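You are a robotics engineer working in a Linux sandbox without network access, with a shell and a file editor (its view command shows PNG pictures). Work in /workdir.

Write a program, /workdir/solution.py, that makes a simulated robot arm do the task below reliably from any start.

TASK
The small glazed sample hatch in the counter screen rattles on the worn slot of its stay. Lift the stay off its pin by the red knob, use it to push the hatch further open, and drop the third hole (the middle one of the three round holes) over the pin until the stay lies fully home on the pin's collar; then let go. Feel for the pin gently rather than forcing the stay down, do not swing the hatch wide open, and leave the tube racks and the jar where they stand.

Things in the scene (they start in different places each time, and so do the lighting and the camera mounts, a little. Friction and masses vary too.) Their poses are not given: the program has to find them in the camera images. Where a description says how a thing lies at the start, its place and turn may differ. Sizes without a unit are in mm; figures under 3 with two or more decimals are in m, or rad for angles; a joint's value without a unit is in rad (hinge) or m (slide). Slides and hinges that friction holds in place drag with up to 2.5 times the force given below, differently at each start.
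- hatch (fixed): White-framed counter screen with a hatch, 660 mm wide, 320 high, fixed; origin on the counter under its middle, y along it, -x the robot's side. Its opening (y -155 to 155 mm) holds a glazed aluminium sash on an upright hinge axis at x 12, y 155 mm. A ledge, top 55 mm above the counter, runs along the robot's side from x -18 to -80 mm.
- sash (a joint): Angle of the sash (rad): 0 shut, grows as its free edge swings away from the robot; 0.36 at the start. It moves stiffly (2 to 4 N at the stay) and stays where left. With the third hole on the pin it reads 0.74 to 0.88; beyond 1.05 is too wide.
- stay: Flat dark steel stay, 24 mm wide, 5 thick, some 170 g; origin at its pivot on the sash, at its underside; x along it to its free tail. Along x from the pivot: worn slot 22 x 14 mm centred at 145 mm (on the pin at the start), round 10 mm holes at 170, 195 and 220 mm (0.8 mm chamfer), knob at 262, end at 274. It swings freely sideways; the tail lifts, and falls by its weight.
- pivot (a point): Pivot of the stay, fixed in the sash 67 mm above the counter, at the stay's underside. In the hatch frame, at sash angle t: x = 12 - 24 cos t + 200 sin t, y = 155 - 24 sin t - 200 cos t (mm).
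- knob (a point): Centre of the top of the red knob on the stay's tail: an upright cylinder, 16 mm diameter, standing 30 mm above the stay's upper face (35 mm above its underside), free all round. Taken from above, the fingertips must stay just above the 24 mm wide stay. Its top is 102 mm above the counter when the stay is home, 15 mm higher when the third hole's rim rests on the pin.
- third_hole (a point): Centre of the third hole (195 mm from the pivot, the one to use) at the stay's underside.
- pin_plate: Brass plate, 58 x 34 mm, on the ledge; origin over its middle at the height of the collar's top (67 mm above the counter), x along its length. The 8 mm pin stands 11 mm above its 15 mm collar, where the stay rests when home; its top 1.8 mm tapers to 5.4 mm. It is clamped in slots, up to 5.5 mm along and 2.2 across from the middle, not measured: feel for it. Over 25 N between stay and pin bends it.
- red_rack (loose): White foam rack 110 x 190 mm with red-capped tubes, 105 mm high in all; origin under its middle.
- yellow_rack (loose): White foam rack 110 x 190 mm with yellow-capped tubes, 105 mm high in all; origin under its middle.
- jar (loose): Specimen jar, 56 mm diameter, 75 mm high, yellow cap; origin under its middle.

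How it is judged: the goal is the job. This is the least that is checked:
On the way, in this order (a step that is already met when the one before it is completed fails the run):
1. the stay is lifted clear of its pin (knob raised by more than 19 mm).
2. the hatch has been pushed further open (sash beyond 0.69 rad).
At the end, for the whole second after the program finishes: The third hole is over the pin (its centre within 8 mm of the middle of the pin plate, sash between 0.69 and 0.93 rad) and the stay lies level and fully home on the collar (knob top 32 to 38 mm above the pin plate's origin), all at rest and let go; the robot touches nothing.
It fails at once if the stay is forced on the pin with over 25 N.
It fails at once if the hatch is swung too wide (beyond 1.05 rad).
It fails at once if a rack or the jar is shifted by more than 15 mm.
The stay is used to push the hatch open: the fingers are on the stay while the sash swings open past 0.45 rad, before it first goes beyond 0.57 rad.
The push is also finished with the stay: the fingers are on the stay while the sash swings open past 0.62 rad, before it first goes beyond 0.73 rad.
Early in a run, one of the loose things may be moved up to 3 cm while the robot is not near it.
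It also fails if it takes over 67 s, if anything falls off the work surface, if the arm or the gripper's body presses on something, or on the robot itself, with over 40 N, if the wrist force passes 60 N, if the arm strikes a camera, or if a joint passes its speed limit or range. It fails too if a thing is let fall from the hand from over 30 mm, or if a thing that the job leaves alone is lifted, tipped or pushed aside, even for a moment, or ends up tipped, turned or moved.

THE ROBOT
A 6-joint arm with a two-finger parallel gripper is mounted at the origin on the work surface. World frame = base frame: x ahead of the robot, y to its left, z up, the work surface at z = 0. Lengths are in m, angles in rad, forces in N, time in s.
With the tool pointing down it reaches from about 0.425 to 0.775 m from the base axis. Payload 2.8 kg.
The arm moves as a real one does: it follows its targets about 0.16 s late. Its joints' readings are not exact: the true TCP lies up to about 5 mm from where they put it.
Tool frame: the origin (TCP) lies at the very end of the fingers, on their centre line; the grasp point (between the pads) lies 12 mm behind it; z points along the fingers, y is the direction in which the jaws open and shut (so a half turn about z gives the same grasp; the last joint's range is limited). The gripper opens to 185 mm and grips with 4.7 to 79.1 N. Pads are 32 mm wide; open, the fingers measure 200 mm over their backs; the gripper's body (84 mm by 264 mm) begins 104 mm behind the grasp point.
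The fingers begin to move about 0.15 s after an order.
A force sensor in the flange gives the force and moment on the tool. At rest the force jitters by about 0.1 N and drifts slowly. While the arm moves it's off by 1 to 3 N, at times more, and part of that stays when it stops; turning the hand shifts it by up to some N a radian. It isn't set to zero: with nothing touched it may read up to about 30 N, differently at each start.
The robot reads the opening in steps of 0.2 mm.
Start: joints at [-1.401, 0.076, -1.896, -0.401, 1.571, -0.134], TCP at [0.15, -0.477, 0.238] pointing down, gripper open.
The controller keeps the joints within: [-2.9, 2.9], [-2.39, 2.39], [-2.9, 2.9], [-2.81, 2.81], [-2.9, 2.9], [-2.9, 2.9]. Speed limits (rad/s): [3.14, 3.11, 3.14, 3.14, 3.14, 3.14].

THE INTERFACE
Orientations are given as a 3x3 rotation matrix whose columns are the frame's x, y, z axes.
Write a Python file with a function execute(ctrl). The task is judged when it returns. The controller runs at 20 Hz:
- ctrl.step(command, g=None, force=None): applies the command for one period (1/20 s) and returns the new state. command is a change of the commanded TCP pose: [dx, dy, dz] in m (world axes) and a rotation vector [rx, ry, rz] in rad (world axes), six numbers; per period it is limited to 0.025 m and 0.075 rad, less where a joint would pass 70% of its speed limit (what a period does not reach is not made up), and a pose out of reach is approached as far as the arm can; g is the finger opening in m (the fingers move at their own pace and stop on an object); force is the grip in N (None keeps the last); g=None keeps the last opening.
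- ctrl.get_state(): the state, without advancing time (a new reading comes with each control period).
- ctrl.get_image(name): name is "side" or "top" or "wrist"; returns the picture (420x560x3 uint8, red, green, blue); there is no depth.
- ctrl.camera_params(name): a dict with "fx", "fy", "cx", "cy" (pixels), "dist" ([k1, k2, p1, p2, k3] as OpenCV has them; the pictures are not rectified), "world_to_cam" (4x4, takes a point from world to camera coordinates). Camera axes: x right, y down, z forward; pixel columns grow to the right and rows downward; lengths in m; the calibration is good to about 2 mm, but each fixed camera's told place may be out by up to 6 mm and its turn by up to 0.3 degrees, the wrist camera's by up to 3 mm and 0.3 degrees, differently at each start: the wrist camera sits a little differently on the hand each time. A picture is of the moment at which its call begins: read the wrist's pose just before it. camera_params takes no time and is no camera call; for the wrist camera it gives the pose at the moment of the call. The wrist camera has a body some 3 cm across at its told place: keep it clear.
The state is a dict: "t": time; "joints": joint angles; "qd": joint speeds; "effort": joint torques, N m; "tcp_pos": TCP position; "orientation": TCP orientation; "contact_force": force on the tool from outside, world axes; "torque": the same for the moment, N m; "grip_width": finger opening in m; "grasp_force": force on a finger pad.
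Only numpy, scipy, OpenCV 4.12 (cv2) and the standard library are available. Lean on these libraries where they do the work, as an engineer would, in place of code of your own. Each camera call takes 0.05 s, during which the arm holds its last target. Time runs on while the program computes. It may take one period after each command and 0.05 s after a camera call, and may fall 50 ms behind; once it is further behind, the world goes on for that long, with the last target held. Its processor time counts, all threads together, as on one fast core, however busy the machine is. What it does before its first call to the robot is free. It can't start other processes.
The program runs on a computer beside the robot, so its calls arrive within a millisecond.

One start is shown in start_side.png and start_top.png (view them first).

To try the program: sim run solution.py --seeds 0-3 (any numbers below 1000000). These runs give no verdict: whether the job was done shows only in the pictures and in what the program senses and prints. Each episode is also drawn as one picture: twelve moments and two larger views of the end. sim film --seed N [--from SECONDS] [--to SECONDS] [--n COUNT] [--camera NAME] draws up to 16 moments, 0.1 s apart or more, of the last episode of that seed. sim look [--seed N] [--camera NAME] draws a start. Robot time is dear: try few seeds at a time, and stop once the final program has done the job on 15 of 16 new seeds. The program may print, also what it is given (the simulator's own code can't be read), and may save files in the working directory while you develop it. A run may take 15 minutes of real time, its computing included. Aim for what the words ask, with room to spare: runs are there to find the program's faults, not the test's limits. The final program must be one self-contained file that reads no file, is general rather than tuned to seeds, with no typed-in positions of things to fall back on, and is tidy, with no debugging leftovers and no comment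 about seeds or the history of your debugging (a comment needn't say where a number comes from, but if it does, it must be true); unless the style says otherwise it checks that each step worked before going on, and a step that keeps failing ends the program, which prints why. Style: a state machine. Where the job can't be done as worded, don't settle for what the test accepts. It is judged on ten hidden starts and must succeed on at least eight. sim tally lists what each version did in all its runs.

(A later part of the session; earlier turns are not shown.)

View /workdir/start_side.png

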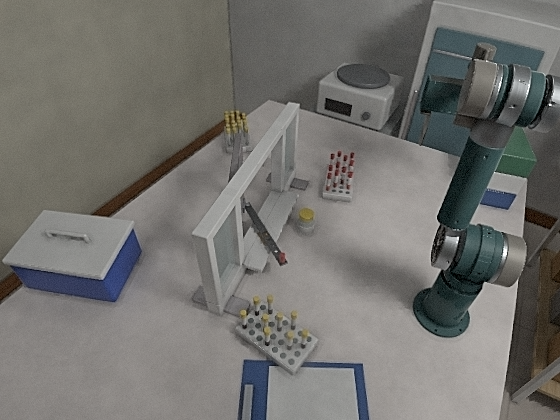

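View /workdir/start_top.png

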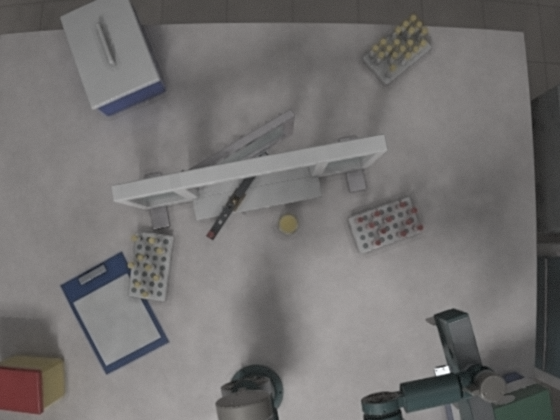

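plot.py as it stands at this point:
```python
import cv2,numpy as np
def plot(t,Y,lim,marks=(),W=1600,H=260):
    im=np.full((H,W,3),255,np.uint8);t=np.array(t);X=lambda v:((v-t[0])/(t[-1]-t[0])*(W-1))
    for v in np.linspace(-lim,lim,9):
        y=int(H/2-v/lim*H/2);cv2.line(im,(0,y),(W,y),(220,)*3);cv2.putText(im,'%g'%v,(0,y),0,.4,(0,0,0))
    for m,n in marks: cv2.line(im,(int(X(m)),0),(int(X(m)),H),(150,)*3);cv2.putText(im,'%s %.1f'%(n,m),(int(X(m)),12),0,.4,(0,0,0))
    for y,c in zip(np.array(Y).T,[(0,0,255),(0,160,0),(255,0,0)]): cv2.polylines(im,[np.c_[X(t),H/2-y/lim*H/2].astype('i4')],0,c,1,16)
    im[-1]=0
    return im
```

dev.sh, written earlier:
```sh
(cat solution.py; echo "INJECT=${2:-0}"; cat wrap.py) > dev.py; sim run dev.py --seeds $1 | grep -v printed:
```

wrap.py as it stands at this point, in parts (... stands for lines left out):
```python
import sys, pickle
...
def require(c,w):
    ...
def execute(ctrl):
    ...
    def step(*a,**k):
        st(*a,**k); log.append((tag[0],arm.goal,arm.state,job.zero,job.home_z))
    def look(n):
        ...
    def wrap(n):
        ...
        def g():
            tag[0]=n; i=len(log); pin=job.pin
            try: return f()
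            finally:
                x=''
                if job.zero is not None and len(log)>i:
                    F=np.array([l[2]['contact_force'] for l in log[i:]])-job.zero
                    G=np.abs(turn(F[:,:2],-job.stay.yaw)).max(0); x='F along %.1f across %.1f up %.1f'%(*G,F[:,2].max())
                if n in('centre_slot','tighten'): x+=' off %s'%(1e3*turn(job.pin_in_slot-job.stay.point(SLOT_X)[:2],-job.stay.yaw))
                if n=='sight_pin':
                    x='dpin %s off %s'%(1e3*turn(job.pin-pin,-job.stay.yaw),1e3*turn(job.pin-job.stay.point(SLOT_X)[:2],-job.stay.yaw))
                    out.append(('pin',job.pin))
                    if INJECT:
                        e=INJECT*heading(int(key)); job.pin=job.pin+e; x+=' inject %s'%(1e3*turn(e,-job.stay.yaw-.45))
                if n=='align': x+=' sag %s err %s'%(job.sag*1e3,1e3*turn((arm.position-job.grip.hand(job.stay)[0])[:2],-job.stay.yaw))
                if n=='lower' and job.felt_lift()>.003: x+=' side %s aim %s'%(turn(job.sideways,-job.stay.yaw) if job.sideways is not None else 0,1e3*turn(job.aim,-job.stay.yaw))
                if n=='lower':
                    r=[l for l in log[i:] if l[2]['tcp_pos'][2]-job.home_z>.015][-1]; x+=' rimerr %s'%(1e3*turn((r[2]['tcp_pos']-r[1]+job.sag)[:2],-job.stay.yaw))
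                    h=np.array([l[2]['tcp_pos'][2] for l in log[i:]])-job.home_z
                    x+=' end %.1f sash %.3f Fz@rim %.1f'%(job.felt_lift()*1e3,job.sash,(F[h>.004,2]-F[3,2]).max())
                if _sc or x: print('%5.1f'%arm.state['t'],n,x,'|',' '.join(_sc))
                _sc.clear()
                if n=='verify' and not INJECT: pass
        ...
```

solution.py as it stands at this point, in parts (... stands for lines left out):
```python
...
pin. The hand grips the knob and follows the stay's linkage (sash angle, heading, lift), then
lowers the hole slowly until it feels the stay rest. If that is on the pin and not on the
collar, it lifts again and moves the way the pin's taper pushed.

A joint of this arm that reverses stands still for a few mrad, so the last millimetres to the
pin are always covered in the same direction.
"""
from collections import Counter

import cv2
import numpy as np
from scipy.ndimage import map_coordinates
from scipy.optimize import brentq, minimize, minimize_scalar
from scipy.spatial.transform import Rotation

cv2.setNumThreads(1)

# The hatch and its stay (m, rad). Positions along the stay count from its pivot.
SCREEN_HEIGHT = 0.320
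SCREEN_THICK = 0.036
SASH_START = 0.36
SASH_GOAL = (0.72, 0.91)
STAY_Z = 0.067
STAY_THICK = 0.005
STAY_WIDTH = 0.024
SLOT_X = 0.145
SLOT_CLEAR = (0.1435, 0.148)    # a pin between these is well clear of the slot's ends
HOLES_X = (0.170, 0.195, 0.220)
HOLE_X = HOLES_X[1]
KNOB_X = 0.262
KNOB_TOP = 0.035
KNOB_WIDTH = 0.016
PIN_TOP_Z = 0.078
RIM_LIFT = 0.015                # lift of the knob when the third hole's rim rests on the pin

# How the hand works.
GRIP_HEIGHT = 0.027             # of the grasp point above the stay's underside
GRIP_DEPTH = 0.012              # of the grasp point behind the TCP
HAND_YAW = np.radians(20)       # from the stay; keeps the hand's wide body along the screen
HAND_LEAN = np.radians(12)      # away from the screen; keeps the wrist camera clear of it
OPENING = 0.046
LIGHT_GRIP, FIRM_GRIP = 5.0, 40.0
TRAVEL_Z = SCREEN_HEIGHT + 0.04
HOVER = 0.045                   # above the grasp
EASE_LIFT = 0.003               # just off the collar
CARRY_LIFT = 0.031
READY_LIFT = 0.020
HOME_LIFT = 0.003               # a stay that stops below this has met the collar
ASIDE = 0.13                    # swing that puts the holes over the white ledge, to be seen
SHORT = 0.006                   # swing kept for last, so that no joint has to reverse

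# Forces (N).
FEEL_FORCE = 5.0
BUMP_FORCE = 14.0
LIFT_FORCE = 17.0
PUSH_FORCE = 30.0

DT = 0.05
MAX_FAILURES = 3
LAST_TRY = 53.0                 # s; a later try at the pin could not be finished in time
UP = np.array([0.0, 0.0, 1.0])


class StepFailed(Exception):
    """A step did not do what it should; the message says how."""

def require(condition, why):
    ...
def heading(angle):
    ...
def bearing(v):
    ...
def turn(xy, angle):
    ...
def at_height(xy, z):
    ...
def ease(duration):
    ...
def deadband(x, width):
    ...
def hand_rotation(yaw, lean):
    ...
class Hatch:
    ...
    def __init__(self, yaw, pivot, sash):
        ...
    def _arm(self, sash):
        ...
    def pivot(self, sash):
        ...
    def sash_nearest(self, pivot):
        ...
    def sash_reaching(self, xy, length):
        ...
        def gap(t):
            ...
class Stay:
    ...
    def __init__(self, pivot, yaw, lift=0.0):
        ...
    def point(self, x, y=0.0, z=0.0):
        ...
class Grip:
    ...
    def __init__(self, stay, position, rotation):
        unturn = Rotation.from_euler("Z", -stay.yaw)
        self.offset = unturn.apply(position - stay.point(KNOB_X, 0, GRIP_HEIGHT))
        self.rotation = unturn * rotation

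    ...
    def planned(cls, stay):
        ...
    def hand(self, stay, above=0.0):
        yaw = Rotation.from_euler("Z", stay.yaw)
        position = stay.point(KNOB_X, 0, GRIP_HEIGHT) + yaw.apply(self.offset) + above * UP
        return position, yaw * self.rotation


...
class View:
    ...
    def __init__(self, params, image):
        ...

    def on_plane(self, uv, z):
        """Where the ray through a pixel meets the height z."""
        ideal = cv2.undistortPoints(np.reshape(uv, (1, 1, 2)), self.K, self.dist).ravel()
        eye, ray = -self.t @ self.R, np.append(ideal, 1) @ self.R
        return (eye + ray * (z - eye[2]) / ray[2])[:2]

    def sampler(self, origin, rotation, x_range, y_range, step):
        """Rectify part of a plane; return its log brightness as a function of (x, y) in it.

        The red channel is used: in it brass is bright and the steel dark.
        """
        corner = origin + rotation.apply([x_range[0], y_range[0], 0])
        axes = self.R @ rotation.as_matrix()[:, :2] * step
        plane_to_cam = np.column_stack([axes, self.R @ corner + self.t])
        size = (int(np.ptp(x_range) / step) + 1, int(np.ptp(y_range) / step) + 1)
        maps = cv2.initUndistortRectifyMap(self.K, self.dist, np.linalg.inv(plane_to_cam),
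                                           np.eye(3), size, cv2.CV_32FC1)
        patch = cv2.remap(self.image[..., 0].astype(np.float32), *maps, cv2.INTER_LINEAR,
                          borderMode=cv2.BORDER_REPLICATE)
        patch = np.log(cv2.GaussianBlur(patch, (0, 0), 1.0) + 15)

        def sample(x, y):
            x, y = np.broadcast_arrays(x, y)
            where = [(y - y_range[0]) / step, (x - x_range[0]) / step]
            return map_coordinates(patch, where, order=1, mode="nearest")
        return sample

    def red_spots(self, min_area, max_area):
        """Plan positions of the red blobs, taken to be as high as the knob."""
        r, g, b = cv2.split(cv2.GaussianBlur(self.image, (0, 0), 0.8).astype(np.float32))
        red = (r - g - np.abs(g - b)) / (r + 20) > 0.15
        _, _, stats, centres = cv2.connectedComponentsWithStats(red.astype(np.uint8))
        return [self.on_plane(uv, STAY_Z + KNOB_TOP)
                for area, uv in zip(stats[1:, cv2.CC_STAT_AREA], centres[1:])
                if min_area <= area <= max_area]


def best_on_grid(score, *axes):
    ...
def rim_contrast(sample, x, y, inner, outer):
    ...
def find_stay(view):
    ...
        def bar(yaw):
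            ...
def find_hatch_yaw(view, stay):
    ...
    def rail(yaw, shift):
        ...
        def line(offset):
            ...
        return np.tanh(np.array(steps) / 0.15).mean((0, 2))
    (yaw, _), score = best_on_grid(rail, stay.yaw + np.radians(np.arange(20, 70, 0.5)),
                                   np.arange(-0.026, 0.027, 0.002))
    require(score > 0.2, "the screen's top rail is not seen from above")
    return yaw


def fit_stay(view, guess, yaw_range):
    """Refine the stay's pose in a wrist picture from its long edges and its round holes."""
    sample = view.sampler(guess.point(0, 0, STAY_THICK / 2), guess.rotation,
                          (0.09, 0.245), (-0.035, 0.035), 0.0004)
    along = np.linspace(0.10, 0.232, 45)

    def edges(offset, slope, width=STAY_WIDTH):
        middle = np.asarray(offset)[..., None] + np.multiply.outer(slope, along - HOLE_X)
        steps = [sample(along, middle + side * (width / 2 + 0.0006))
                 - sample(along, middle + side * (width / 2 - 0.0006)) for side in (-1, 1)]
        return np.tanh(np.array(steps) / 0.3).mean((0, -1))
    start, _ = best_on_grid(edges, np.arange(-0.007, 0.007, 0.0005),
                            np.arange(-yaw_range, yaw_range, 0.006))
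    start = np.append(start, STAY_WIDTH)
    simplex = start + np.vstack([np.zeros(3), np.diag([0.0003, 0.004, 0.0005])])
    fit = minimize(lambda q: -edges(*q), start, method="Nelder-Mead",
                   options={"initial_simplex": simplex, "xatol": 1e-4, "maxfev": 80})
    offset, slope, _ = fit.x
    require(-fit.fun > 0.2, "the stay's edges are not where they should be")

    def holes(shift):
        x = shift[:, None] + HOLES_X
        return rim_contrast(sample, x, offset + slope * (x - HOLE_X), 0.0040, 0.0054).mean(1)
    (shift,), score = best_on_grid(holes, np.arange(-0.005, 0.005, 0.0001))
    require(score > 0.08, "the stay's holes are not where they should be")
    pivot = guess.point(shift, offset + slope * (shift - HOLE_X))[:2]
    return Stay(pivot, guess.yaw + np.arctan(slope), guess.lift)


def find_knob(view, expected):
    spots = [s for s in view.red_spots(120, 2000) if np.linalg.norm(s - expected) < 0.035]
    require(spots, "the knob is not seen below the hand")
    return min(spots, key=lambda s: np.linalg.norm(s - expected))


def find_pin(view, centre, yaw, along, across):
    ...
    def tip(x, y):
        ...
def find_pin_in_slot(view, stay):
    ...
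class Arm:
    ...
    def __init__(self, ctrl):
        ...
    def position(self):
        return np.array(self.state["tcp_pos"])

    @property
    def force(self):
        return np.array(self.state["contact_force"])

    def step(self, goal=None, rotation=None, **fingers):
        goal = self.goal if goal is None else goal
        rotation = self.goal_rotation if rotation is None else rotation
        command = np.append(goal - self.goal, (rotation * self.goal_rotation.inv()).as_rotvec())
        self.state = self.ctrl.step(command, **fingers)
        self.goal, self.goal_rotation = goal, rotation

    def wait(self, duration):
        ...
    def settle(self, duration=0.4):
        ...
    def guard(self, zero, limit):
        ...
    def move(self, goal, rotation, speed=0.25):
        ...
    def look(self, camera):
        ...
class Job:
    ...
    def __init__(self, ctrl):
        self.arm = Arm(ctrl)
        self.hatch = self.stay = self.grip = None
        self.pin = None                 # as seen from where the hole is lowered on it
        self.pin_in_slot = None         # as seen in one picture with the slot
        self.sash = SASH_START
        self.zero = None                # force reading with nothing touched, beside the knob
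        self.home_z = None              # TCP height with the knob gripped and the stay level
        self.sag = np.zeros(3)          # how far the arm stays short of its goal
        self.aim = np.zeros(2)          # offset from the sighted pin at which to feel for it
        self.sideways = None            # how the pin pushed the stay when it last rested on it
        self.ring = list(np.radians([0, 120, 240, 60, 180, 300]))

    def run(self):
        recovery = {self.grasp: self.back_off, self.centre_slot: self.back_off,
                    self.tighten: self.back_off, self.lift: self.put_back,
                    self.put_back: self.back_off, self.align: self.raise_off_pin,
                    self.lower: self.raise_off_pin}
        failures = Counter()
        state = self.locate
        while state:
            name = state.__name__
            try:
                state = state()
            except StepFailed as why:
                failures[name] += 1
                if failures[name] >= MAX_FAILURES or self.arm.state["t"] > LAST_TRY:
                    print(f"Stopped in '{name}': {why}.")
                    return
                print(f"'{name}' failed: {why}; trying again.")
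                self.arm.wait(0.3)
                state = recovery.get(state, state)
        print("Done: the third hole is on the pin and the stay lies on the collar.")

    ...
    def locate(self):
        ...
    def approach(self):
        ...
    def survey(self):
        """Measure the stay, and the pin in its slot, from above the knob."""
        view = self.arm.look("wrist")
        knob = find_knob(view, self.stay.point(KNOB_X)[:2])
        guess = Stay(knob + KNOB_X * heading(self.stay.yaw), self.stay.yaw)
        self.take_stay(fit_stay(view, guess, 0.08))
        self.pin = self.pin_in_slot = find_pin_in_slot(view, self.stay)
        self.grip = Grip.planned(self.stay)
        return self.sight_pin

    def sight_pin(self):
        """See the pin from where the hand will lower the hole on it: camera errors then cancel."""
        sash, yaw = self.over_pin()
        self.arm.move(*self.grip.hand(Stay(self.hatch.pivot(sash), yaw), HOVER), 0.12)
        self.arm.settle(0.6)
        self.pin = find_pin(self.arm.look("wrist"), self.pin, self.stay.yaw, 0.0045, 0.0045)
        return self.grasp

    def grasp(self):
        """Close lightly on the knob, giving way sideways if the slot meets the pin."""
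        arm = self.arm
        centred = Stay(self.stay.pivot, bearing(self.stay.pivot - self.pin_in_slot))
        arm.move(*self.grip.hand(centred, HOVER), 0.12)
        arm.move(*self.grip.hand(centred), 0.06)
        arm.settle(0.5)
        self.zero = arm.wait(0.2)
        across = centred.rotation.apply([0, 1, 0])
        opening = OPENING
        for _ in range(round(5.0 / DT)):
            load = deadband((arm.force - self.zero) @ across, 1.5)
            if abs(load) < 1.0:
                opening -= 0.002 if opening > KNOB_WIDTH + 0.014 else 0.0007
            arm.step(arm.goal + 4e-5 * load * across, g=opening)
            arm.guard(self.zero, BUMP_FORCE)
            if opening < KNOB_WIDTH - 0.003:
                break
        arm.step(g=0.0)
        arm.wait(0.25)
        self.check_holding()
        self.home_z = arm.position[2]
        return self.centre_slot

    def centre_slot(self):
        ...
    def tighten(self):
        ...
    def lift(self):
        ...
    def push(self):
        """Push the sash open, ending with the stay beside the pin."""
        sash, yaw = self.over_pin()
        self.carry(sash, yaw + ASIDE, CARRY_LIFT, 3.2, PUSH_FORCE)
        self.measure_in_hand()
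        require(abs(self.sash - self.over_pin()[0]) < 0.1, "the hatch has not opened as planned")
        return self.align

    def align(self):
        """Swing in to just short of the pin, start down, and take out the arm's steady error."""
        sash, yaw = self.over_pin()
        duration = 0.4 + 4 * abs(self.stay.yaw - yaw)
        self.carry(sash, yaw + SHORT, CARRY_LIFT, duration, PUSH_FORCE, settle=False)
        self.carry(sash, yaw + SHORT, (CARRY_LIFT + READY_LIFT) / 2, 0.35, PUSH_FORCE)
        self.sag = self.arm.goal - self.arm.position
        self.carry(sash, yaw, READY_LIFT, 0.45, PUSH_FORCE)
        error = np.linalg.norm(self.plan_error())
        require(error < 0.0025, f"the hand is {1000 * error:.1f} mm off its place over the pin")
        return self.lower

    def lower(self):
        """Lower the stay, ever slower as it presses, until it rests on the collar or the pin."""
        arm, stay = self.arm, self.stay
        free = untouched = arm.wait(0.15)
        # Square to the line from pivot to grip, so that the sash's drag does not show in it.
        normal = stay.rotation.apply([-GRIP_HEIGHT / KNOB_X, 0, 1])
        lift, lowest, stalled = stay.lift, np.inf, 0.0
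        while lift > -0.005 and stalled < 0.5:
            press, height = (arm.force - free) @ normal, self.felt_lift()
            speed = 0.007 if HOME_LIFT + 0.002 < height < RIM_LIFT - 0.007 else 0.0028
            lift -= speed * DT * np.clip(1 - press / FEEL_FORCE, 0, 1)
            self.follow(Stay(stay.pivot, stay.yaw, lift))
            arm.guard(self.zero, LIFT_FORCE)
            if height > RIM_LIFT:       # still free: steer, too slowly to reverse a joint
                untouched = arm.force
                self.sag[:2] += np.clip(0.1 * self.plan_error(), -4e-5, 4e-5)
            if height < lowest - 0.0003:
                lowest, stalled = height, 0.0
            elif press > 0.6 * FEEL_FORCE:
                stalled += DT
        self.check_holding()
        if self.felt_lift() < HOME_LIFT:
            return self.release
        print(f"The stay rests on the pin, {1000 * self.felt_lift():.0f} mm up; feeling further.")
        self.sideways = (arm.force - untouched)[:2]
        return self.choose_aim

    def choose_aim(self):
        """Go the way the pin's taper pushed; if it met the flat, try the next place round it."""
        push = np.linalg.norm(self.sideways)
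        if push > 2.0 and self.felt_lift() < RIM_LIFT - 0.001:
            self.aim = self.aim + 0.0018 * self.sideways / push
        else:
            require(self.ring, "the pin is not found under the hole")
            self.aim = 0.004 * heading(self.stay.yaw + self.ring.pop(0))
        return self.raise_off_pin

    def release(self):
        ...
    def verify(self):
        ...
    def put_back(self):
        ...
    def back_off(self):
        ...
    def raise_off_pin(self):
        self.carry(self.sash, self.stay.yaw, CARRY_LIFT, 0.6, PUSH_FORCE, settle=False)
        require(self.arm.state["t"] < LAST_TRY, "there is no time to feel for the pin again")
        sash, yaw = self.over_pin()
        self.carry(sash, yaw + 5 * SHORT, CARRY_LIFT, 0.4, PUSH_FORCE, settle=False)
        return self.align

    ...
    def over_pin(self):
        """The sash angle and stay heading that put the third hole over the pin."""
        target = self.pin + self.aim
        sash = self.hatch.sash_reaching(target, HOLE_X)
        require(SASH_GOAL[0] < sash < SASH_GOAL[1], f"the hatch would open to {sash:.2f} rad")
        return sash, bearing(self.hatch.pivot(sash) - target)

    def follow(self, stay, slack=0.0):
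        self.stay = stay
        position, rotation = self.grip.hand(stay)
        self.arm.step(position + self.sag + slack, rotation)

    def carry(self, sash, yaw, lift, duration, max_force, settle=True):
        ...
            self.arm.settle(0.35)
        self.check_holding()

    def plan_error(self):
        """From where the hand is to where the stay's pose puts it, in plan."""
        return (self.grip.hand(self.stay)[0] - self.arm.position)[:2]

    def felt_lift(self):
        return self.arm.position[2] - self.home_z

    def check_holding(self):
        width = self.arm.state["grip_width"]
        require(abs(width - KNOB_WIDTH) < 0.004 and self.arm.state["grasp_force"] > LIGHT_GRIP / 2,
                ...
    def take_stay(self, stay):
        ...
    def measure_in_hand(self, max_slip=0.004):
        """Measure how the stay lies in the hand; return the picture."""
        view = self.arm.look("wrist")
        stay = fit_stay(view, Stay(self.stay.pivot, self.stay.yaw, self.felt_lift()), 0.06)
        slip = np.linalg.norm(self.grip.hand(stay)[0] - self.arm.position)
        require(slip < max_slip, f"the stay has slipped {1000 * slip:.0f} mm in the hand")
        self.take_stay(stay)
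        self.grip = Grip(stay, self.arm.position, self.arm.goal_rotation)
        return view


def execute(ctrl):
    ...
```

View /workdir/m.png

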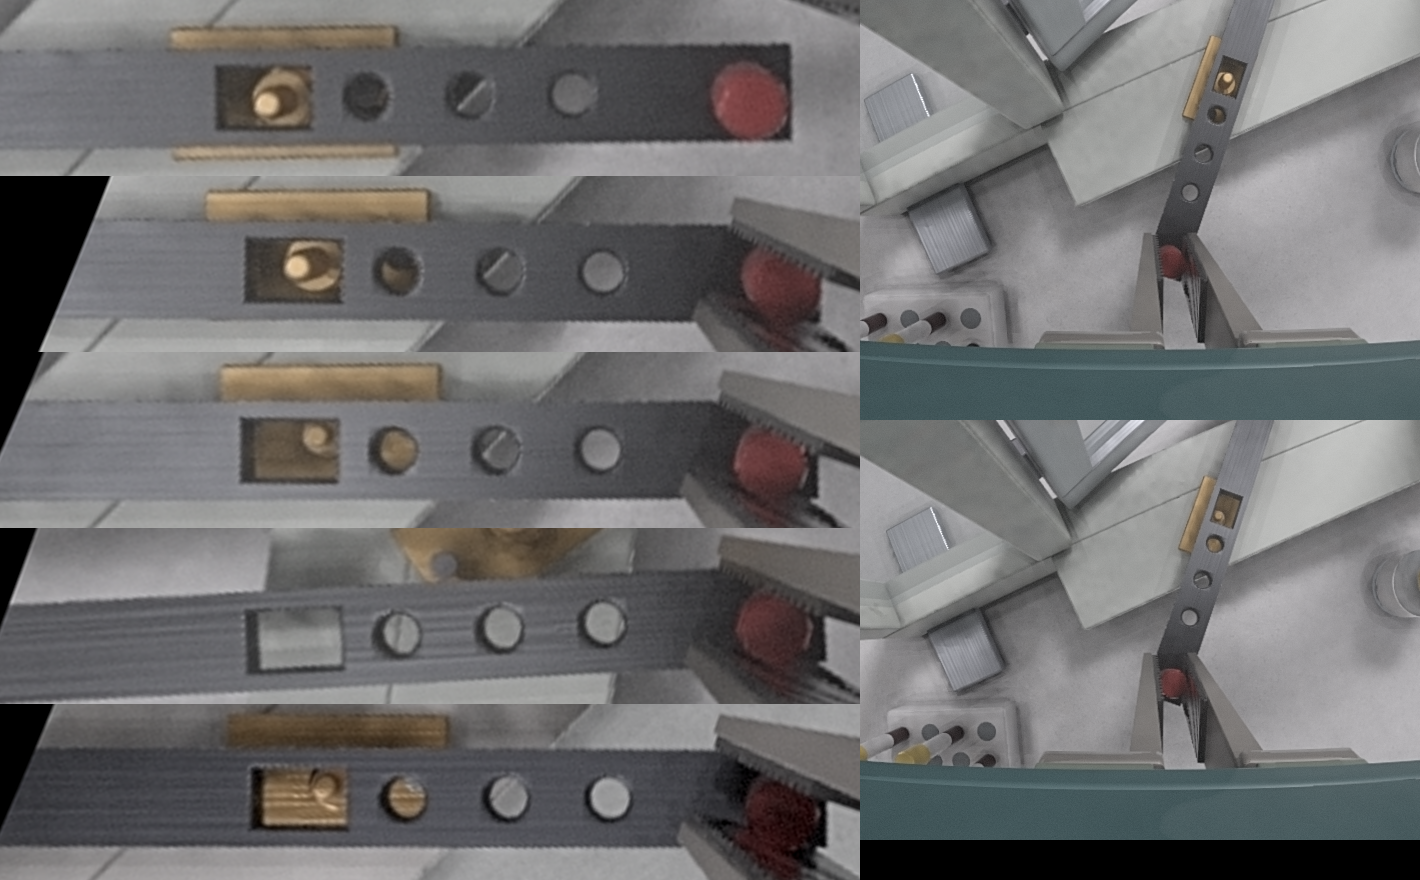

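```bash
cd /workdir; cp solution.py old.py; python3 - <<'E'
s=open('solution.py').read()
def rep(a,b,n=1):
    global s
    assert s.count(a)==n,(a,s.count(a))
    s=s.replace(a,b)
def between(a,b,new):
    global s
    i=s.index(a);j=s.index(b,i);s=s[:i]+new+s[j:]
between("    def sampler(self","    def red_spots",'''    def rectify(self, origin, rotation, x_range, y_range, step):
        """Log colours of part of a plane, with its x along the columns and y down the rows."""
        corner = origin + rotation.apply([x_range[0], y_range[0], 0])
        axes = self.R @ rotation.as_matrix()[:, :2] * step
        plane_to_cam = np.column_stack([axes, self.R @ corner + self.t])
        size = (int(np.ptp(x_range) / step) + 1, int(np.ptp(y_range) / step) + 1)
        maps = cv2.initUndistortRectifyMap(self.K, self.dist, np.linalg.inv(plane_to_cam),
                                           np.eye(3), size, cv2.CV_32FC1)
        patch = cv2.remap(self.image.astype(np.float32), *maps, cv2.INTER_LINEAR,
                          borderMode=cv2.BORDER_REPLICATE)
        return np.log(cv2.GaussianBlur(patch, (0, 0), 1.0) + 15)

    def sampler(self, origin, rotation, x_range, y_range, step):
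        """Log brightness of the red channel as a function of (x, y) in a plane."""
        patch = self.rectify(origin, rotation, x_range, y_range, step)[..., 0]

        def sample(x, y):
            x, y = np.broadcast_arrays(x, y)
            where = [(y - y_range[0]) / step, (x - x_range[0]) / step]
            return map_coordinates(patch, where, order=1, mode="nearest")
        return sample

''')
between("def fit_stay","def find_knob",'''def stay_outline():
    """Points (x, y) on the stay's edges, slot and holes, with their normals in 45 degree steps."""
    points = []
    for side in (-1, 1):
        points += [(x, side * STAY_WIDTH / 2, 2) for x in np.linspace(0.10, 0.232, 30)]
        points += [(SLOT_X + u * SLOT_SIZE[0], side * SLOT_SIZE[1] / 2, 2)
                   for u in np.linspace(-0.4, 0.4, 6)]
        points += [(SLOT_X + side * SLOT_SIZE[0] / 2, u * SLOT_SIZE[1], 0)
                   for u in np.linspace(-0.35, 0.35, 4)]
    for x in HOLES_X:
        for angle in np.radians(np.arange(7.5, 360, 15)):
            points.append((*([x, 0] + HOLE_RADIUS * heading(angle)), round(angle / np.pi * 4) % 4))
    return np.array(points).T


OUTLINE = stay_outline()


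def fit_stay(view, guess):
    """Refine the stay's pose in a wrist picture by matching its outline to the colour edges.

    Glare can make the steel brighter than the ledge, so edges of either sign count.
    """
    step, x_range, y_range = 0.0004, (0.09, 0.245), (-0.032, 0.032)
    patch = view.rectify(guess.point(0, 0, STAY_THICK / 2), guess.rotation, x_range, y_range, step)
    dy, dx = np.gradient(patch, axis=(0, 1))
    edges = np.array([np.tanh(np.linalg.norm(c * dx + s * dy, axis=2) / 0.15)
                      for c, s in heading(np.radians([0, 45, 90, 135])).T])
    x, y, normal = OUTLINE

    def match(shift, offset, slope, order=1):
        shift, offset, slope = shift[:, None], offset[:, None], slope[:, None]
        col = (x + shift - slope * y - x_range[0]) / step
        row = (y + offset + slope * (x - HOLE_X) - y_range[0]) / step
        where = np.broadcast_arrays(normal, row, col)
        return map_coordinates(edges, where, order=order, mode="nearest").mean(1)
    span = np.linspace(-1, 1, 15)
    best, _ = best_on_grid(partial(match, order=0), 0.006 * span, 0.006 * span, 0.08 * span)
    best, score = best_on_grid(match, best[0] + 0.001 * span, best[1] + 0.001 * span,
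                               best[2] + 0.012 * span[::2])
    require(score > 1.6 * edges.mean(), "the stay's outline is not where it should be")
    shift, offset, slope = best
    pivot = guess.point(shift, offset - slope * HOLE_X)[:2]
    return Stay(pivot, guess.yaw + np.arctan(slope), guess.lift)


''')
rep("fit_stay(view, guess, 0.08)","fit_stay(view, guess)")
rep("self.felt_lift()), 0.06)","self.felt_lift()))")
rep("brentq, minimize, minimize_scalar","brentq, minimize_scalar")
rep("from collections import Counter\n","from collections import Counter\nfrom functools import partial\n")
rep("SLOT_X = 0.145\n","SLOT_X = 0.145\nSLOT_SIZE = (0.022, 0.014)\n")
rep("KNOB_X = 0.262\n","HOLE_RADIUS = 0.0048            # as seen: a slanted view hides a little of the 5 mm\nKNOB_X = 0.262\n")
open('solution.py','w').write(s)
E
cat > t12.py <<'E'
import solution as S, old as O
from solution import *
import pickle,glob,sys,time
np.set_printoptions(precision=1,suppress=True,sign=' ')
info=['']
def req(c,w):
    f=sys._getframe(1).f_locals
    if 'edges' in f: info[0]='%.2f x%.1f'%(f['score'],f['score']/f['edges'].mean())
S.require=req;O.require=lambda c,w:0
for f in sorted(glob.glob('d/r_*')):
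    log,out=pickle.load(open(f,'rb'));print(f)
    for o in out:
        if o[0] not in('survey','centre_slot','tighten','lift','push'):continue
        v=View(o[1],o[2]);ov=O.View(o[1],o[2]);g=Stay(*o[4])
        if o[0]=='survey': g=Stay(find_knob(v,g.point(KNOB_X)[:2])+KNOB_X*heading(g.yaw),g.yaw)
        t=time.time();a=fit_stay(v,g);t=time.time()-t;b=O.fit_stay(ov,g,.08)
        h=lambda s:1e3*turn((s.point(HOLE_X)-o[3]['tcp_pos'])[:2],-s.yaw)
        print('  %-12s'%o[0],info[0],h(a),h(b),'d',1e3*turn((a.point(HOLE_X)-b.point(HOLE_X))[:2],-a.yaw),'%.2f'%np.degrees(a.yaw-b.yaw))
print(t)
E
python3 t12.py
```

```text
d/r_0105.pkl
  survey       0.62 x4.4 [62.7 -7.3] [62.1 -7.3] d [ 0.5  0. ] 0.06
  centre_slot  0.71 x5.1 [65.  -3.9] [64.7 -4.2] d [ 0.2  0.2] -0.14
  tighten      0.66 x4.7 [64.6 -4.1] [64.1 -4.2] d [ 0.5  0.1] 0.01
  lift         0.75 x5.5 [62.  -4.6] [62.2 -4.8] d [-0.2  0. ] -0.20
  push         0.86 x6.1 [61.9 -4.8] [61.8 -5.5] d [ 0.1  0.4] -0.28
d/r_1860.pkl
  survey       0.71 x5.1 [ 70.3   8. ] [ 70.3   8.1] d [-0.1  0.4] 0.35
  lift         0.87 x6.8 [62.7 -2.1] [62.7 -2.2] d [ 0.   0.1] 0.00
  push         0.85 x6.1 [62.9 -2.2] [62.7 -2.5] d [ 0.2  0.2] -0.12
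d/r_3453.pkl
  survey       0.77 x4.3 [ 63.1   1.1] [ 63.    1.6] d [ 0.1  0.2] 0.65
  centre_slot  0.78 x4.3 [64.3 -1.7] [64.4 -1.5] d [-0.   0.4] 0.47
  tighten      0.78 x4.4 [63.6 -1.7] [64.  -1.7] d [-0.4  0.4] 0.36
  lift         0.90 x5.3 [61.1 -2.7] [60.9 -2.7] d [ 0.2  0.1] 0.10
  push         0.93 x5.5 [60.8 -2.8] [60.6 -2.8] d [ 0.3  0.1] 0.11
d/r_4374.pkl
  survey       0.68 x4.1 [ 64.    0.5] [ 64.3   0.1] d [-0.3  0.3] -0.09
  lift         0.71 x4.5 [62.  -2.7] [62.4 -2.9] d [-0.4  0.1] -0.15
  push         0.87 x5.1 [62.1 -2.8] [61.9 -3.2] d [ 0.2  0.3] -0.08
d/r_5389.pkl
  survey       0.77 x4.4 [62.  -6.6] [61.2 -6.9] d [ 0.7  0.2] -0.09
  centre_slot  0.78 x4.6 [64.1 -2.9] [63.6 -3.4] d [ 0.5  0.2] -0.26
  tighten      0.78 x4.6 [64.  -3.3] [63.6 -3.6] d [ 0.4  0.2] -0.14
  lift         0.89 x5.3 [62.2 -3.1] [62.1 -3.7] d [ 0.1  0.3] -0.29
  push         0.92 x5.4 [62.3 -3.5] [62.2 -3.9] d [ 0.1  0.2] -0.12
d/r_6155.pkl
  survey       0.80 x4.9 [ 66.7   7.9] [ 66.7   8.3] d [-0.1  0.3] 0.55
  centre_slot  0.81 x4.8 [63.4 -4.1] [63.6 -4.2] d [-0.3 -0.3] -0.35
  tighten      0.81 x4.8 [63.5 -4.2] [63.3 -4.3] d [ 0.1 -0.3] -0.41
  lift         0.88 x5.8 [60.6 -4.9] [60.5 -5.2] d [ 0.   0.2] -0.10
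  push         0.95 x6.0 [60.5 -5.2] [60.3 -5.1] d [ 0.2  0. ] 0.14
d/r_6438.pkl
  survey       0.62 x4.4 [66.2 -8.2] [66.2 -8.3] d [-0.1  0.1] -0.04
  centre_slot  0.64 x4.6 [64.5 -4.4] [64.  -4.6] d [ 0.5  0.1] -0.04
  tighten      0.63 x4.6 [64.2 -4.1] [64.1 -4.4] d [ 0.1  0.1] -0.22
  lift         0.78 x5.7 [61.2 -5.3] [61.4 -5.3] d [-0.2  0.1] 0.05
  push         0.83 x5.6 [61.1 -6.2] [60.9 -6.4] d [ 0.1  0.1] -0.05
d/r_6759.pkl
  survey       0.70 x4.3 [ 65.8   1.3] [ 66.4   1. ] d [-0.7  0.2] -0.07
  centre_slot  0.77 x4.7 [63.6 -0.1] [63.5 -0.7] d [ 0.1  0.3] -0.29
  tighten      0.77 x4.7 [63.3 -0.4] [64.  -0.9] d [-0.7  0.3] -0.20
  lift         0.84 x5.3 [61. -1.] [61.  -1.2] d [ 0.   0.1] -0.12
  push         0.91 x5.7 [60.6 -1.5] [60.6 -1.6] d [ 0.   0.1] 0.07
d/r_7881.pkl
  survey       0.50 x4.3 [71.8 -1.6] [69.6 -1.6] d [ 2.2 -0.2] -0.14
  centre_slot  0.53 x4.5 [66.3 -2.4] [64.2 -1.3] d [ 2.1 -1.1] -0.01
  tighten      0.55 x4.6 [66.1 -1.9] [63.6 -0.8] d [ 2.5 -1.2] -0.10
  lift         0.59 x5.1 [62.7 -3.2] [62.6 -5.2] d [-0.1 -1.2] -2.84
  survey       0.48 x4.2 [68.3 -2.6] [66. -3.] d [ 2.3 -0.2] -0.51
  centre_slot  0.53 x4.4 [66.6 -2.2] [63.7 -0.9] d [ 2.9 -1.2] 0.08
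  tighten      0.55 x4.6 [66.3 -2.4] [66.1 -1.6] d [ 0.2 -0.9] -0.12
  lift         0.56 x4.9 [62.9 -3.4] [62.8 -5.2] d [-0.1 -1.3] -2.87
  push         0.71 x5.1 [63.2 -4.1] [63.3 -3.6] d [-0.1 -0.3] 0.20
d/r_8145.pkl
  survey       0.72 x4.3 [ 66.5   3.7] [ 65.7   3.3] d [ 0.8  0.2] -0.10
  centre_slot  0.72 x4.2 [65.5 -1.6] [65.  -1.7] d [ 0.5  0.1] -0.02
  tighten      0.72 x4.2 [65.7 -1.1] [65.9 -1.7] d [-0.2  0.3] -0.29
  lift         0.84 x5.0 [63.8 -1.3] [63.8 -1.8] d [-0.   0.4] -0.09
  push         0.80 x4.5 [63.7 -1.5] [63.9 -1.7] d [-0.2  0.2] -0.07
d/r_8415.pkl
  survey       0.76 x4.4 [68.5 -3.6] [68.2 -3.6] d [ 0.3  0.4] 0.36
  centre_slot  0.79 x4.6 [64.5 -2.4] [63.6 -2.4] d [ 0.9  0.6] 0.50
  tighten      0.82 x4.8 [64.3 -2.2] [63.7 -2.3] d [ 0.7  0.6] 0.46
  lift         0.81 x5.4 [61.5 -2.9] [61.5 -2.9] d [-0.1  0.1] 0.04
  push         0.91 x6.0 [61.  -3.5] [61.  -3.5] d [ 0.   0.1] 0.12
d/r_9340.pkl
  survey       0.55 x4.6 [74.8 -4.9] [74.6 -4.9] d [ 0.2  0.1] 0.12
  lift         0.67 x5.5 [62.  -0.2] [62.3 -0.5] d [-0.3  0.1] -0.17
  push         0.84 x6.5 [62.3 -0.2] [62.2 -0.3] d [ 0.1  0. ] -0.06
d/r_9356.pkl
  survey       0.72 x4.5 [ 65.1   1.8] [ 65.8   1.3] d [-0.7  0.3] -0.15
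  centre_slot  0.72 x4.5 [63.6 -4. ] [62.8 -4.5] d [ 0.8  0.4] -0.07
  tighten      0.72 x4.5 [63.4 -4.1] [63.1 -4.6] d [ 0.3  0.3] -0.10
  lift         0.79 x5.0 [60.9 -4.7] [60.8 -4.7] d [ 0.1  0.1] 0.10
  push         0.85 x5.0 [60.7 -5. ] [60.6 -5.2] d [ 0.1  0.1] -0.02
d/r_9743.pkl
  survey       0.79 x4.1 [ 70.6   2.1] [ 71.2   1.9] d [-0.6  0.2] -0.08
  centre_slot  0.77 x4.1 [63.8 -3.5] [64.1 -3.8] d [-0.3  0.1] -0.13
  tighten      0.78 x4.2 [63.7 -3.3] [64.2 -3.5] d [-0.6  0.1] -0.10
  lift         0.84 x4.6 [62.2 -3. ] [62.1 -3.7] d [ 0.1  0.3] -0.38
  push         0.95 x5.0 [62.  -3.3] [61.8 -3.5] d [ 0.2  0.1] -0.10
0.0726163387298584
```

```bash
cd /workdir; python3 - <<'E'
s=open('solution.py').read()
def rep(a,b,n=1):
    global s
    assert s.count(a)==n,(a,s.count(a))
    s=s.replace(a,b)
def between(a,b,new):
    global s
    i=s.index(a);j=s.index(b,i);s=s[:i]+new+s[j:]
rep("score > 1.6 * edges","score > 2.5 * edges")
rep("position - stay.point(KNOB_X, 0, GRIP_HEIGHT))","position - stay.point(KNOB_X, 0, ROCK_HEIGHT))")
rep("position = stay.point(KNOB_X, 0, GRIP_HEIGHT) + yaw","position = stay.point(KNOB_X, 0, ROCK_HEIGHT) + yaw")
rep("[-GRIP_HEIGHT / KNOB_X, 0, 1]","[-ROCK_HEIGHT / KNOB_X, 0, 1]")
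rep("GRIP_DEPTH =","ROCK_HEIGHT = 0.020             # where the knob rocks between the pads as the tail lifts\nGRIP_DEPTH =")
between("SHORT = 0.006","\n# Forces","""RUN_UP = (0.0045, 0.0015)       # the hand is this far short of the pin at these two lifts
""")
rep("READY_LIFT = 0.020","READY_LIFT = 0.024")
rep("""RUN_UP = (0.0045, 0.0015)       # the hand is this far short of the pin at these two lifts
""","""CARRY_SHORT = 0.0040            # how far short of the pin the hand keeps at CARRY_LIFT
READY_SHORT = 0.0008            # and at READY_LIFT
""")
between("    def align(self):","    def choose_aim",'''    def align(self):
        """Bring the hole nearly over the pin, with a run-up that sets the joints' directions."""
        sash, yaw = self.over_pin()
        back = -self.arm.one_way_axes().sum(0)
        duration = 0.5 + 4 * abs(self.stay.yaw - yaw)
        self.carry(sash, yaw, CARRY_LIFT, duration, PUSH_FORCE, CARRY_SHORT * back, settle=False)
        self.carry(sash, yaw, READY_LIFT, 0.5, PUSH_FORCE, READY_SHORT * back)
        require(self.felt_lift() > RIM_LIFT + 0.004, "the stay is not clear of the pin")
        return self.lower

    def lower(self):
        """Lower the stay, ever slower as it presses, until it rests on the collar or the pin."""
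        arm, stay = self.arm, self.stay
        free = untouched = arm.wait(0.15)
        # Square to the line from pivot to grip, so that the sash's drag does not show in it.
        normal = stay.rotation.apply([-ROCK_HEIGHT / KNOB_X, 0, 1])
        axes, offset = arm.one_way_axes(), -self.hand_error(arm.goal)
        lift, lowest, stalled = stay.lift, np.inf, 0.0
        while lift > -0.007 and stalled < 0.4:
            press, height = (arm.force - free) @ normal, self.felt_lift()
            if height > RIM_LIFT:       # still free: close the last gap, never steering back
                untouched = arm.force
                offset += np.clip(0.09 * axes @ self.hand_error(arm.position), 0, 0.0003) @ axes
            near = abs(height - RIM_LIFT + 0.001) < 0.0045 or height < HOME_LIFT + 0.001
            speed = FEEL_SPEED if near else 2 * FEEL_SPEED
            lift -= speed * DT * np.clip(1.4 * (1 - press / FEEL_FORCE), 0, 1)
            self.follow(Stay(stay.pivot, stay.yaw, lift), offset)
            arm.guard(self.zero, LIFT_FORCE)
            if height < lowest - 0.0003:
                lowest, stalled = height, 0.0
            elif press > 0.7 * FEEL_FORCE:
                stalled += DT
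        self.check_holding()
        if self.felt_lift() < HOME_LIFT:
            return self.release
        print(f"The stay rests on the pin, {1000 * self.felt_lift():.0f} mm up; feeling further.")
        self.sideways = (arm.force - untouched)[:2]
        return self.choose_aim

''')
rep("""            self.aim = self.aim + 0.0018 * self.sideways / push
""","""            reached = self.aim - self.hand_error(self.arm.position)[:2]
            self.aim = reached + 0.0018 * self.sideways / push
""")
between("""        sash, yaw = self.over_pin()
        self.carry(sash, yaw + 5""","        return self.align","")
between("    def follow(self","    def felt_lift",'''    def follow(self, stay, offset):
        self.stay = stay
        position, rotation = self.grip.hand(stay)
        self.arm.step(position + offset, rotation)

    def carry(self, sash, yaw, lift, duration, max_force, offset=0.0, settle=True):
        """Take the gripped stay to another pose of its linkage, or `offset` beside that."""
        start = np.array([self.sash, self.stay.yaw, self.stay.lift])
        start_offset = -self.hand_error(self.arm.goal)
        for u in ease(duration):
            self.sash, *rest = start + u * ([sash, yaw, lift] - start)
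            stay = Stay(self.hatch.pivot(self.sash), *rest)
            self.follow(stay, (1 - u) * start_offset + u * offset)
            self.arm.guard(self.zero, max_force)
        if settle:
            self.arm.settle(0.35)
        self.check_holding()

    def hand_error(self, position):
        """From a TCP position to where the stay's pose puts the TCP."""
        return self.grip.hand(self.stay)[0] - position

''')
between("        self.sag =","        self.aim = np.zeros","")
rep("    def step(self, goal=None",'''    def one_way_axes(self):
        """Two level directions: towards the base, in which the elbow folds as it does when the
        hand goes down, and anticlockwise about the base."""
        base = self.state["joints"][0]
        return at_height([-heading(base), heading(base + np.pi / 2)], 0)

    def step(self, goal=None''')
rep("FEEL_FORCE = 5.0","FEEL_FORCE = 5.5")
rep("CARRY_SHORT =","FEEL_SPEED = 0.0026             # m/s\nCARRY_SHORT =")
rep("LAST_TRY = 53.0","LAST_TRY = 51.0")
open('solution.py','w').write(s)
w=open('wrap.py').read()
w=w.replace("x+=' sag %s err %s'%(job.sag*1e3,","x+=' err %s'%(")
w=w.replace("(r[2]['tcp_pos']-r[1]+job.sag)[:2]","-r[5][:2]").replace("job.zero,job.home_z))","job.zero,job.home_z,job.grip and job.hand_error(arm.position)))")
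open('wrap.py','w').write(w)
E
sh dev.sh 10 0.0025; sh dev.sh 9 0.004;  sh dev.sh 13-15
```

```text
seed 10: ran (46.95 s, 0.1 s of it while the program computed)
  peaks (forces smoothed over 0.04 s; joint_speed as a share of its limit): {'wrist_N': 12.48, 'joint_speed': 0.31}
    6759
      0.0 locate  | stay 0.54 hatch_yaw 0.67
      5.0 survey  | outline 0.70 pin 0.93
      6.6 sight_pin dpin [-1.1 -1.3] off [-2.2 -3.4] inject [ 0.8 -2.4] | pin 0.92
     11.4 grasp F along 1.6 across 1.3 up 0.8 | 
     12.5 centre_slot F along 6.2 across 1.3 up 2.0 off [-1.3 -0. ] | outline 0.75 slip 0.8 pin 0.92
     13.1 tighten F along 1.9 across 0.4 up -1.7 off [-0.9 -0.5] | outline 0.75 slip 0.2 pin 0.98
     15.9 lift F along 4.7 across 1.6 up -1.7 | outline 0.85 slip 0.7
     19.6 push F along 6.7 across 5.0 up -1.5 | outline 0.93 slip 0.6
     21.5 align F along 10.3 across 2.8 up -1.2 err [ 2.7 -1.8] | 
    The stay rests on the pin, 13 mm up; feeling further.
     27.1 lower F along 7.5 across 2.3 up 1.9 side [-1.6  1.8] aim [0. 0.] rimerr [ 0.1 -0. ] end 12.8 sash 0.786 Fz@rim 5.2 | 
     27.7 raise_off_pin F along 12.4 across 4.9 up 2.2 | 
     29.1 align F along 9.6 across 2.6 up -1.6 err [ 2.2 -1.3] | 
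     43.0 lower F along 7.4 across 1.6 up 4.3 rimerr [ 0.1 -0. ] end -0.2 sash 0.776 Fz@rim 4.6 | 
     45.6 release F along 6.8 across 1.7 up 5.5 | 
     45.6 verify  | pin 0.96 miss 0.2
    Done: the third hole is on the pin and the stay lies on the collar.
seed 10 drawn, picture: /workdir/pics/film_37_10.png
1 run
seed 9: ran (60.85 s, 0.05 s of it while the program computed)
  peaks (forces smoothed over 0.04 s; joint_speed as a share of its limit): {'wrist_N': 10.55, 'joint_speed': 0.3}
    0105
      0.0 locate  | stay 0.61 hatch_yaw 0.79
      5.2 survey  | outline 0.62 pin 0.89
      6.8 sight_pin dpin [-0.3  0.5] off [-3.4 -1.8] inject [-0.2 -4. ] | pin 0.84
     11.6 grasp F along 1.3 across 0.7 up 0.5 | 
     12.7 centre_slot F along 6.0 across 1.6 up 4.5 off [-2.7  0. ] | outline 0.71 slip 3.2 pin 0.94
     13.3 tighten F along 2.9 across 1.3 up -1.6 off [-2.5  0.1] | outline 0.69 slip 0.5 pin 0.95
     16.1 lift F along 4.9 across 1.3 up -1.8 | outline 0.72 slip 0.5
     19.7 push F along 5.9 across 3.3 up -2.0 | outline 0.88 slip 0.6
     21.6 align F along 9.5 across 2.3 up -0.9 err [ 2.2 -1.5] | 
    The stay rests on the pin, 15 mm up; feeling further.
     25.6 lower F along 5.5 across 1.7 up 6.1 side [-1.4 -1.2] aim [0. 0.] rimerr [ 0. -0.] end 14.7 sash 0.770 Fz@rim 9.0 | 
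     26.1 raise_off_pin F along 9.2 across 1.4 up 6.0 | 
     27.6 align F along 10.5 across 3.0 up -1.4 err [ 2.2 -1.5] | 
    The stay rests on the pin, 14 mm up; feeling further.
     31.8 lower F along 5.2 across 1.6 up 6.5 side [-2.5 -0.9] aim [ 4.  -0.1] rimerr [ 0.1 -0. ] end 14.5 sash 0.806 Fz@rim 9.7 | 
     32.4 raise_off_pin F along 9.6 across 1.3 up 6.4 | 
     34.0 align F along 10.0 across 2.3 up -1.1 err [ 2.4 -1.7] | 
    The stay rests on the pin, 15 mm up; feeling further.
     37.9 lower F along 7.0 across 1.2 up 3.8 side [-0.2 -0.5] aim [-2.2  3.3] rimerr [-0.1  0.1] end 14.7 sash 0.751 Fz@rim 6.4 | 
     38.5 raise_off_pin F along 11.3 across 1.5 up 4.1 | 
     40.0 align F along 9.4 across 2.5 up -1.7 err [ 2.2 -1.7] | 
    The stay rests on the pin, 15 mm up; feeling further.
     43.9 lower F along 6.0 across 1.9 up 4.8 side [ 0.4 -0.4] aim [-2.1 -3.4] rimerr [0.1 0. ] end 15.0 sash 0.752 Fz@rim 8.2 | 
     44.5 raise_off_pin F along 10.6 across 2.0 up 4.5 | 
     45.9 align F along 10.5 across 1.9 up -1.4 err [ 2.1 -1.3] | 
     56.9 lower F along 6.0 across 1.3 up 5.6 rimerr [ 0.1 -0. ] end -0.2 sash 0.789 Fz@rim 4.3 | 
     59.5 release F along 3.7 across 1.1 up 5.7 | 
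     59.5 verify  | pin 0.95 miss 0.1
    Done: the third hole is on the pin and the stay lies on the collar.
seed 9 drawn, picture: /workdir/pics/film_38_9.png
1 run
seed 13: ran (35.0 s)
  peaks (forces smoothed over 0.04 s; joint_speed as a share of its limit): {'wrist_N': 10.67, 'joint_speed': 0.34}
    6438
      0.0 locate  | stay 0.38 hatch_yaw 0.76
      4.8 survey  | outline 0.62 pin 0.96
      6.5 sight_pin dpin [-0.3  0.7] off [3.4 1. ] | pin 0.91
     11.5 grasp F along 2.9 across 1.3 up 1.2 | 
     12.6 centre_slot F along 7.7 across 0.6 up 2.4 off [3.9 0. ] | outline 0.65 slip 3.6 pin 0.97
     13.2 tighten F along 6.2 across 0.3 up -1.6 off [4.7 1.3] | outline 0.63 slip 0.2 pin 0.97
     16.0 lift F along 7.3 across 2.1 up -1.0 | outline 0.77 slip 0.7
     19.6 push F along 6.7 across 4.4 up -1.1 | outline 0.86 slip 0.8
     21.6 align F along 9.2 across 1.5 up -0.7 err [ 2.9 -2.6] | 
     31.0 lower F along 10.0 across 3.8 up 9.3 rimerr [-0.1  0.1] end -0.0 sash 0.841 Fz@rim 3.0 | 
     33.6 release F along 6.9 across 5.5 up 8.9 | 
     33.6 verify  | pin 0.97 miss 0.6
    Done: the third hole is on the pin and the stay lies on the collar.
seed 14: ran (36.16 s, 0.16 s of it while the program computed)
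  peaks (forces smoothed over 0.04 s; joint_speed as a share of its limit): {'wrist_N': 9.72, 'joint_speed': 0.34}
    7881
      0.0 locate  | stay 0.43 hatch_yaw 0.68
      5.3 survey  | outline 0.50 pin 0.93
      7.0 sight_pin dpin [-0.9 -0.5] off [-2.4 -1.4] | pin 0.75
     11.8 grasp F along 1.5 across 1.3 up 0.5 | 
     13.0 centre_slot F along 5.9 across 1.7 up 4.0 off [-1.1 -0. ] | outline 0.53 slip 2.5 pin 0.94
     13.6 tighten F along 1.9 across 0.6 up -2.6 off [-1.1  0.3] | outline 0.53 slip 0.1 pin 0.93
     16.4 lift F along 6.9 across 1.4 up -2.6 | outline 0.54 slip 0.9
     20.0 push F along 5.5 across 3.9 up -2.1 | outline 0.72 slip 0.4
     22.0 align F along 8.9 across 2.9 up -0.8 err [ 2.3 -1.5] | 
     32.2 lower F along 7.3 across 1.4 up 5.8 rimerr [-0. -0.] end -0.2 sash 0.782 Fz@rim 3.0 | 
     34.8 release F along 7.2 across 1.7 up 5.6 | 
     34.8 verify  | pin 0.98 miss 0.3
    Done: the third hole is on the pin and the stay lies on the collar.
seed 15: ran (39.37 s, 0.12 s of it while the program computed)
  peaks (forces smoothed over 0.04 s; joint_speed as a share of its limit): {'wrist_N': 10.6, 'joint_speed': 0.29}
    9442
      0.0 locate  | stay 0.29 hatch_yaw 0.73
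      5.9 survey  | outline 0.55 pin 0.86
      7.6 sight_pin dpin [-2.3 -0.9] off [-2.8 -0.4] | pin 0.67
     12.4 grasp F along 2.1 across 1.5 up 0.4 | 
     13.6 centre_slot F along 6.5 across 0.7 up -0.1 off [-0.5 -0. ] | outline 0.56 slip 1.0 pin 0.92
     14.2 tighten F along 6.8 across 0.5 up -3.3 off [-0.1 -0.1] | outline 0.55 slip 0.1 pin 0.92
     17.0 lift F along 8.1 across 1.5 up -3.6 | outline 0.64 slip 0.9
     20.6 push F along 8.3 across 3.4 up -1.3 | outline 0.72 slip 0.1
     22.5 align F along 10.8 across 2.0 up -1.7 err [ 2.6 -0.9] | 
     35.4 lower F along 8.2 across 3.8 up 3.2 rimerr [0.1 0. ] end -0.3 sash 0.783 Fz@rim 4.4 | 
     38.0 release F along 6.5 across 2.8 up 4.3 | 
     38.0 verify  | pin 0.99 miss 1.0
    Done: the third hole is on the pin and the stay lies on the collar.
seed 13 drawn, picture: /workdir/pics/film_41_13.png
seed 14 drawn, picture: /workdir/pics/film_41_14.png
seed 15 drawn, picture: /workdir/pics/film_41_15.png
3 run
```

```bash
cd /workdir; cat > t13.py <<'E'
from solution import *
import solution as S
from plot import plot
import pickle,glob,sys
R=[]
for k in ['9442','6759','6438']:
    log,out=pickle.load(open('d/r_%s.pkl'%k,'rb'))
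    i=[i for i,l in enumerate(log) if l[0]=='align'][-1];L=[l for l in log[i-15:] if l[0]!='release'];t=[l[2]['t'] for l in L]
    yaw=bearing(L[-1][2]['orientation'][:,0])-HAND_YAW
    Y=[np.r_[turn((l[2]['contact_force']-l[3])[:2],-yaw)[0],(l[2]['tcp_pos'][2]-l[4])*400,(l[2]['contact_force']-l[3])[2]] for l in L]
    R.append(plot(t,Y,12,H=280,W=1100))
R=np.vstack(R)
T=[[o for o in pickle.load(open('d/r_%s.pkl'%k,'rb'))[1] if o[0]=='locate'][0][2] for k in ['9442','6438']]
cv2.imwrite('f.png',np.hstack([R,np.vstack([cv2.resize(t[100:310,140:420],None,fx=2,fy=2) for t in T])[...,::-1]]))
def req(c,w):
    f=sys._getframe(1).f_locals
    if 'found' in f: print(np.round(sorted([x[0] for x in f['found']])[::-1][:2],2),end=' ')
S.require=req
for f in sorted(glob.glob('d/top_*')):
    d=pickle.load(open(f,'rb'))
    for n in ['top','side']:
        s=find_stay(View(*d[n]));print(n,s.point(KNOB_X)[:2].round(3),round(s.yaw,2),end=' | ')
    print()
for f in sorted(glob.glob('d/r_*')):
    o=pickle.load(open(f,'rb'))[1][0];find_stay(View(o[1],o[2]))
E
python3 t13.py
```

View /workdir/f.png

```text
[0.57 0.05] top [0.52  0.118] -0.56 | [0.64 0.05] side [0.505 0.136] -0.64 | 
[0.55 0.04] top [0.505 0.179] -0.93 | [0.38 0.08] side [0.5   0.195] -0.93 | 
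[0.61 0.03] top [0.567 0.092] -0.85 | [0.56 0.  ] side [0.562 0.106] -0.85 | 
[ 0.52 -0.  ] top [ 0.466 -0.061] -0.74 | [ 0.5  -0.01] side [ 0.461 -0.042] -0.79 | 
[0.64 0.02] top [0.461 0.084] -0.58 | [ 0.63 -0.01] side [0.457 0.091] -0.64 | 
[0.5  0.02] top [0.603 0.112] -0.9 | [0.47 0.09] side [0.598 0.132] -0.9 | 
[0.61 0.03] [0.5  0.02] [0.6  0.01] [ 0.52 -0.  ] [0.55 0.04] [0.58 0.02] [0.38 0.03] [0.54 0.03] [0.43 0.05] [0.41 0.05] [0.58 0.  ] [0.64 0.02] [0.45 0.02] [0.29 0.01] [0.61 0.03]
```

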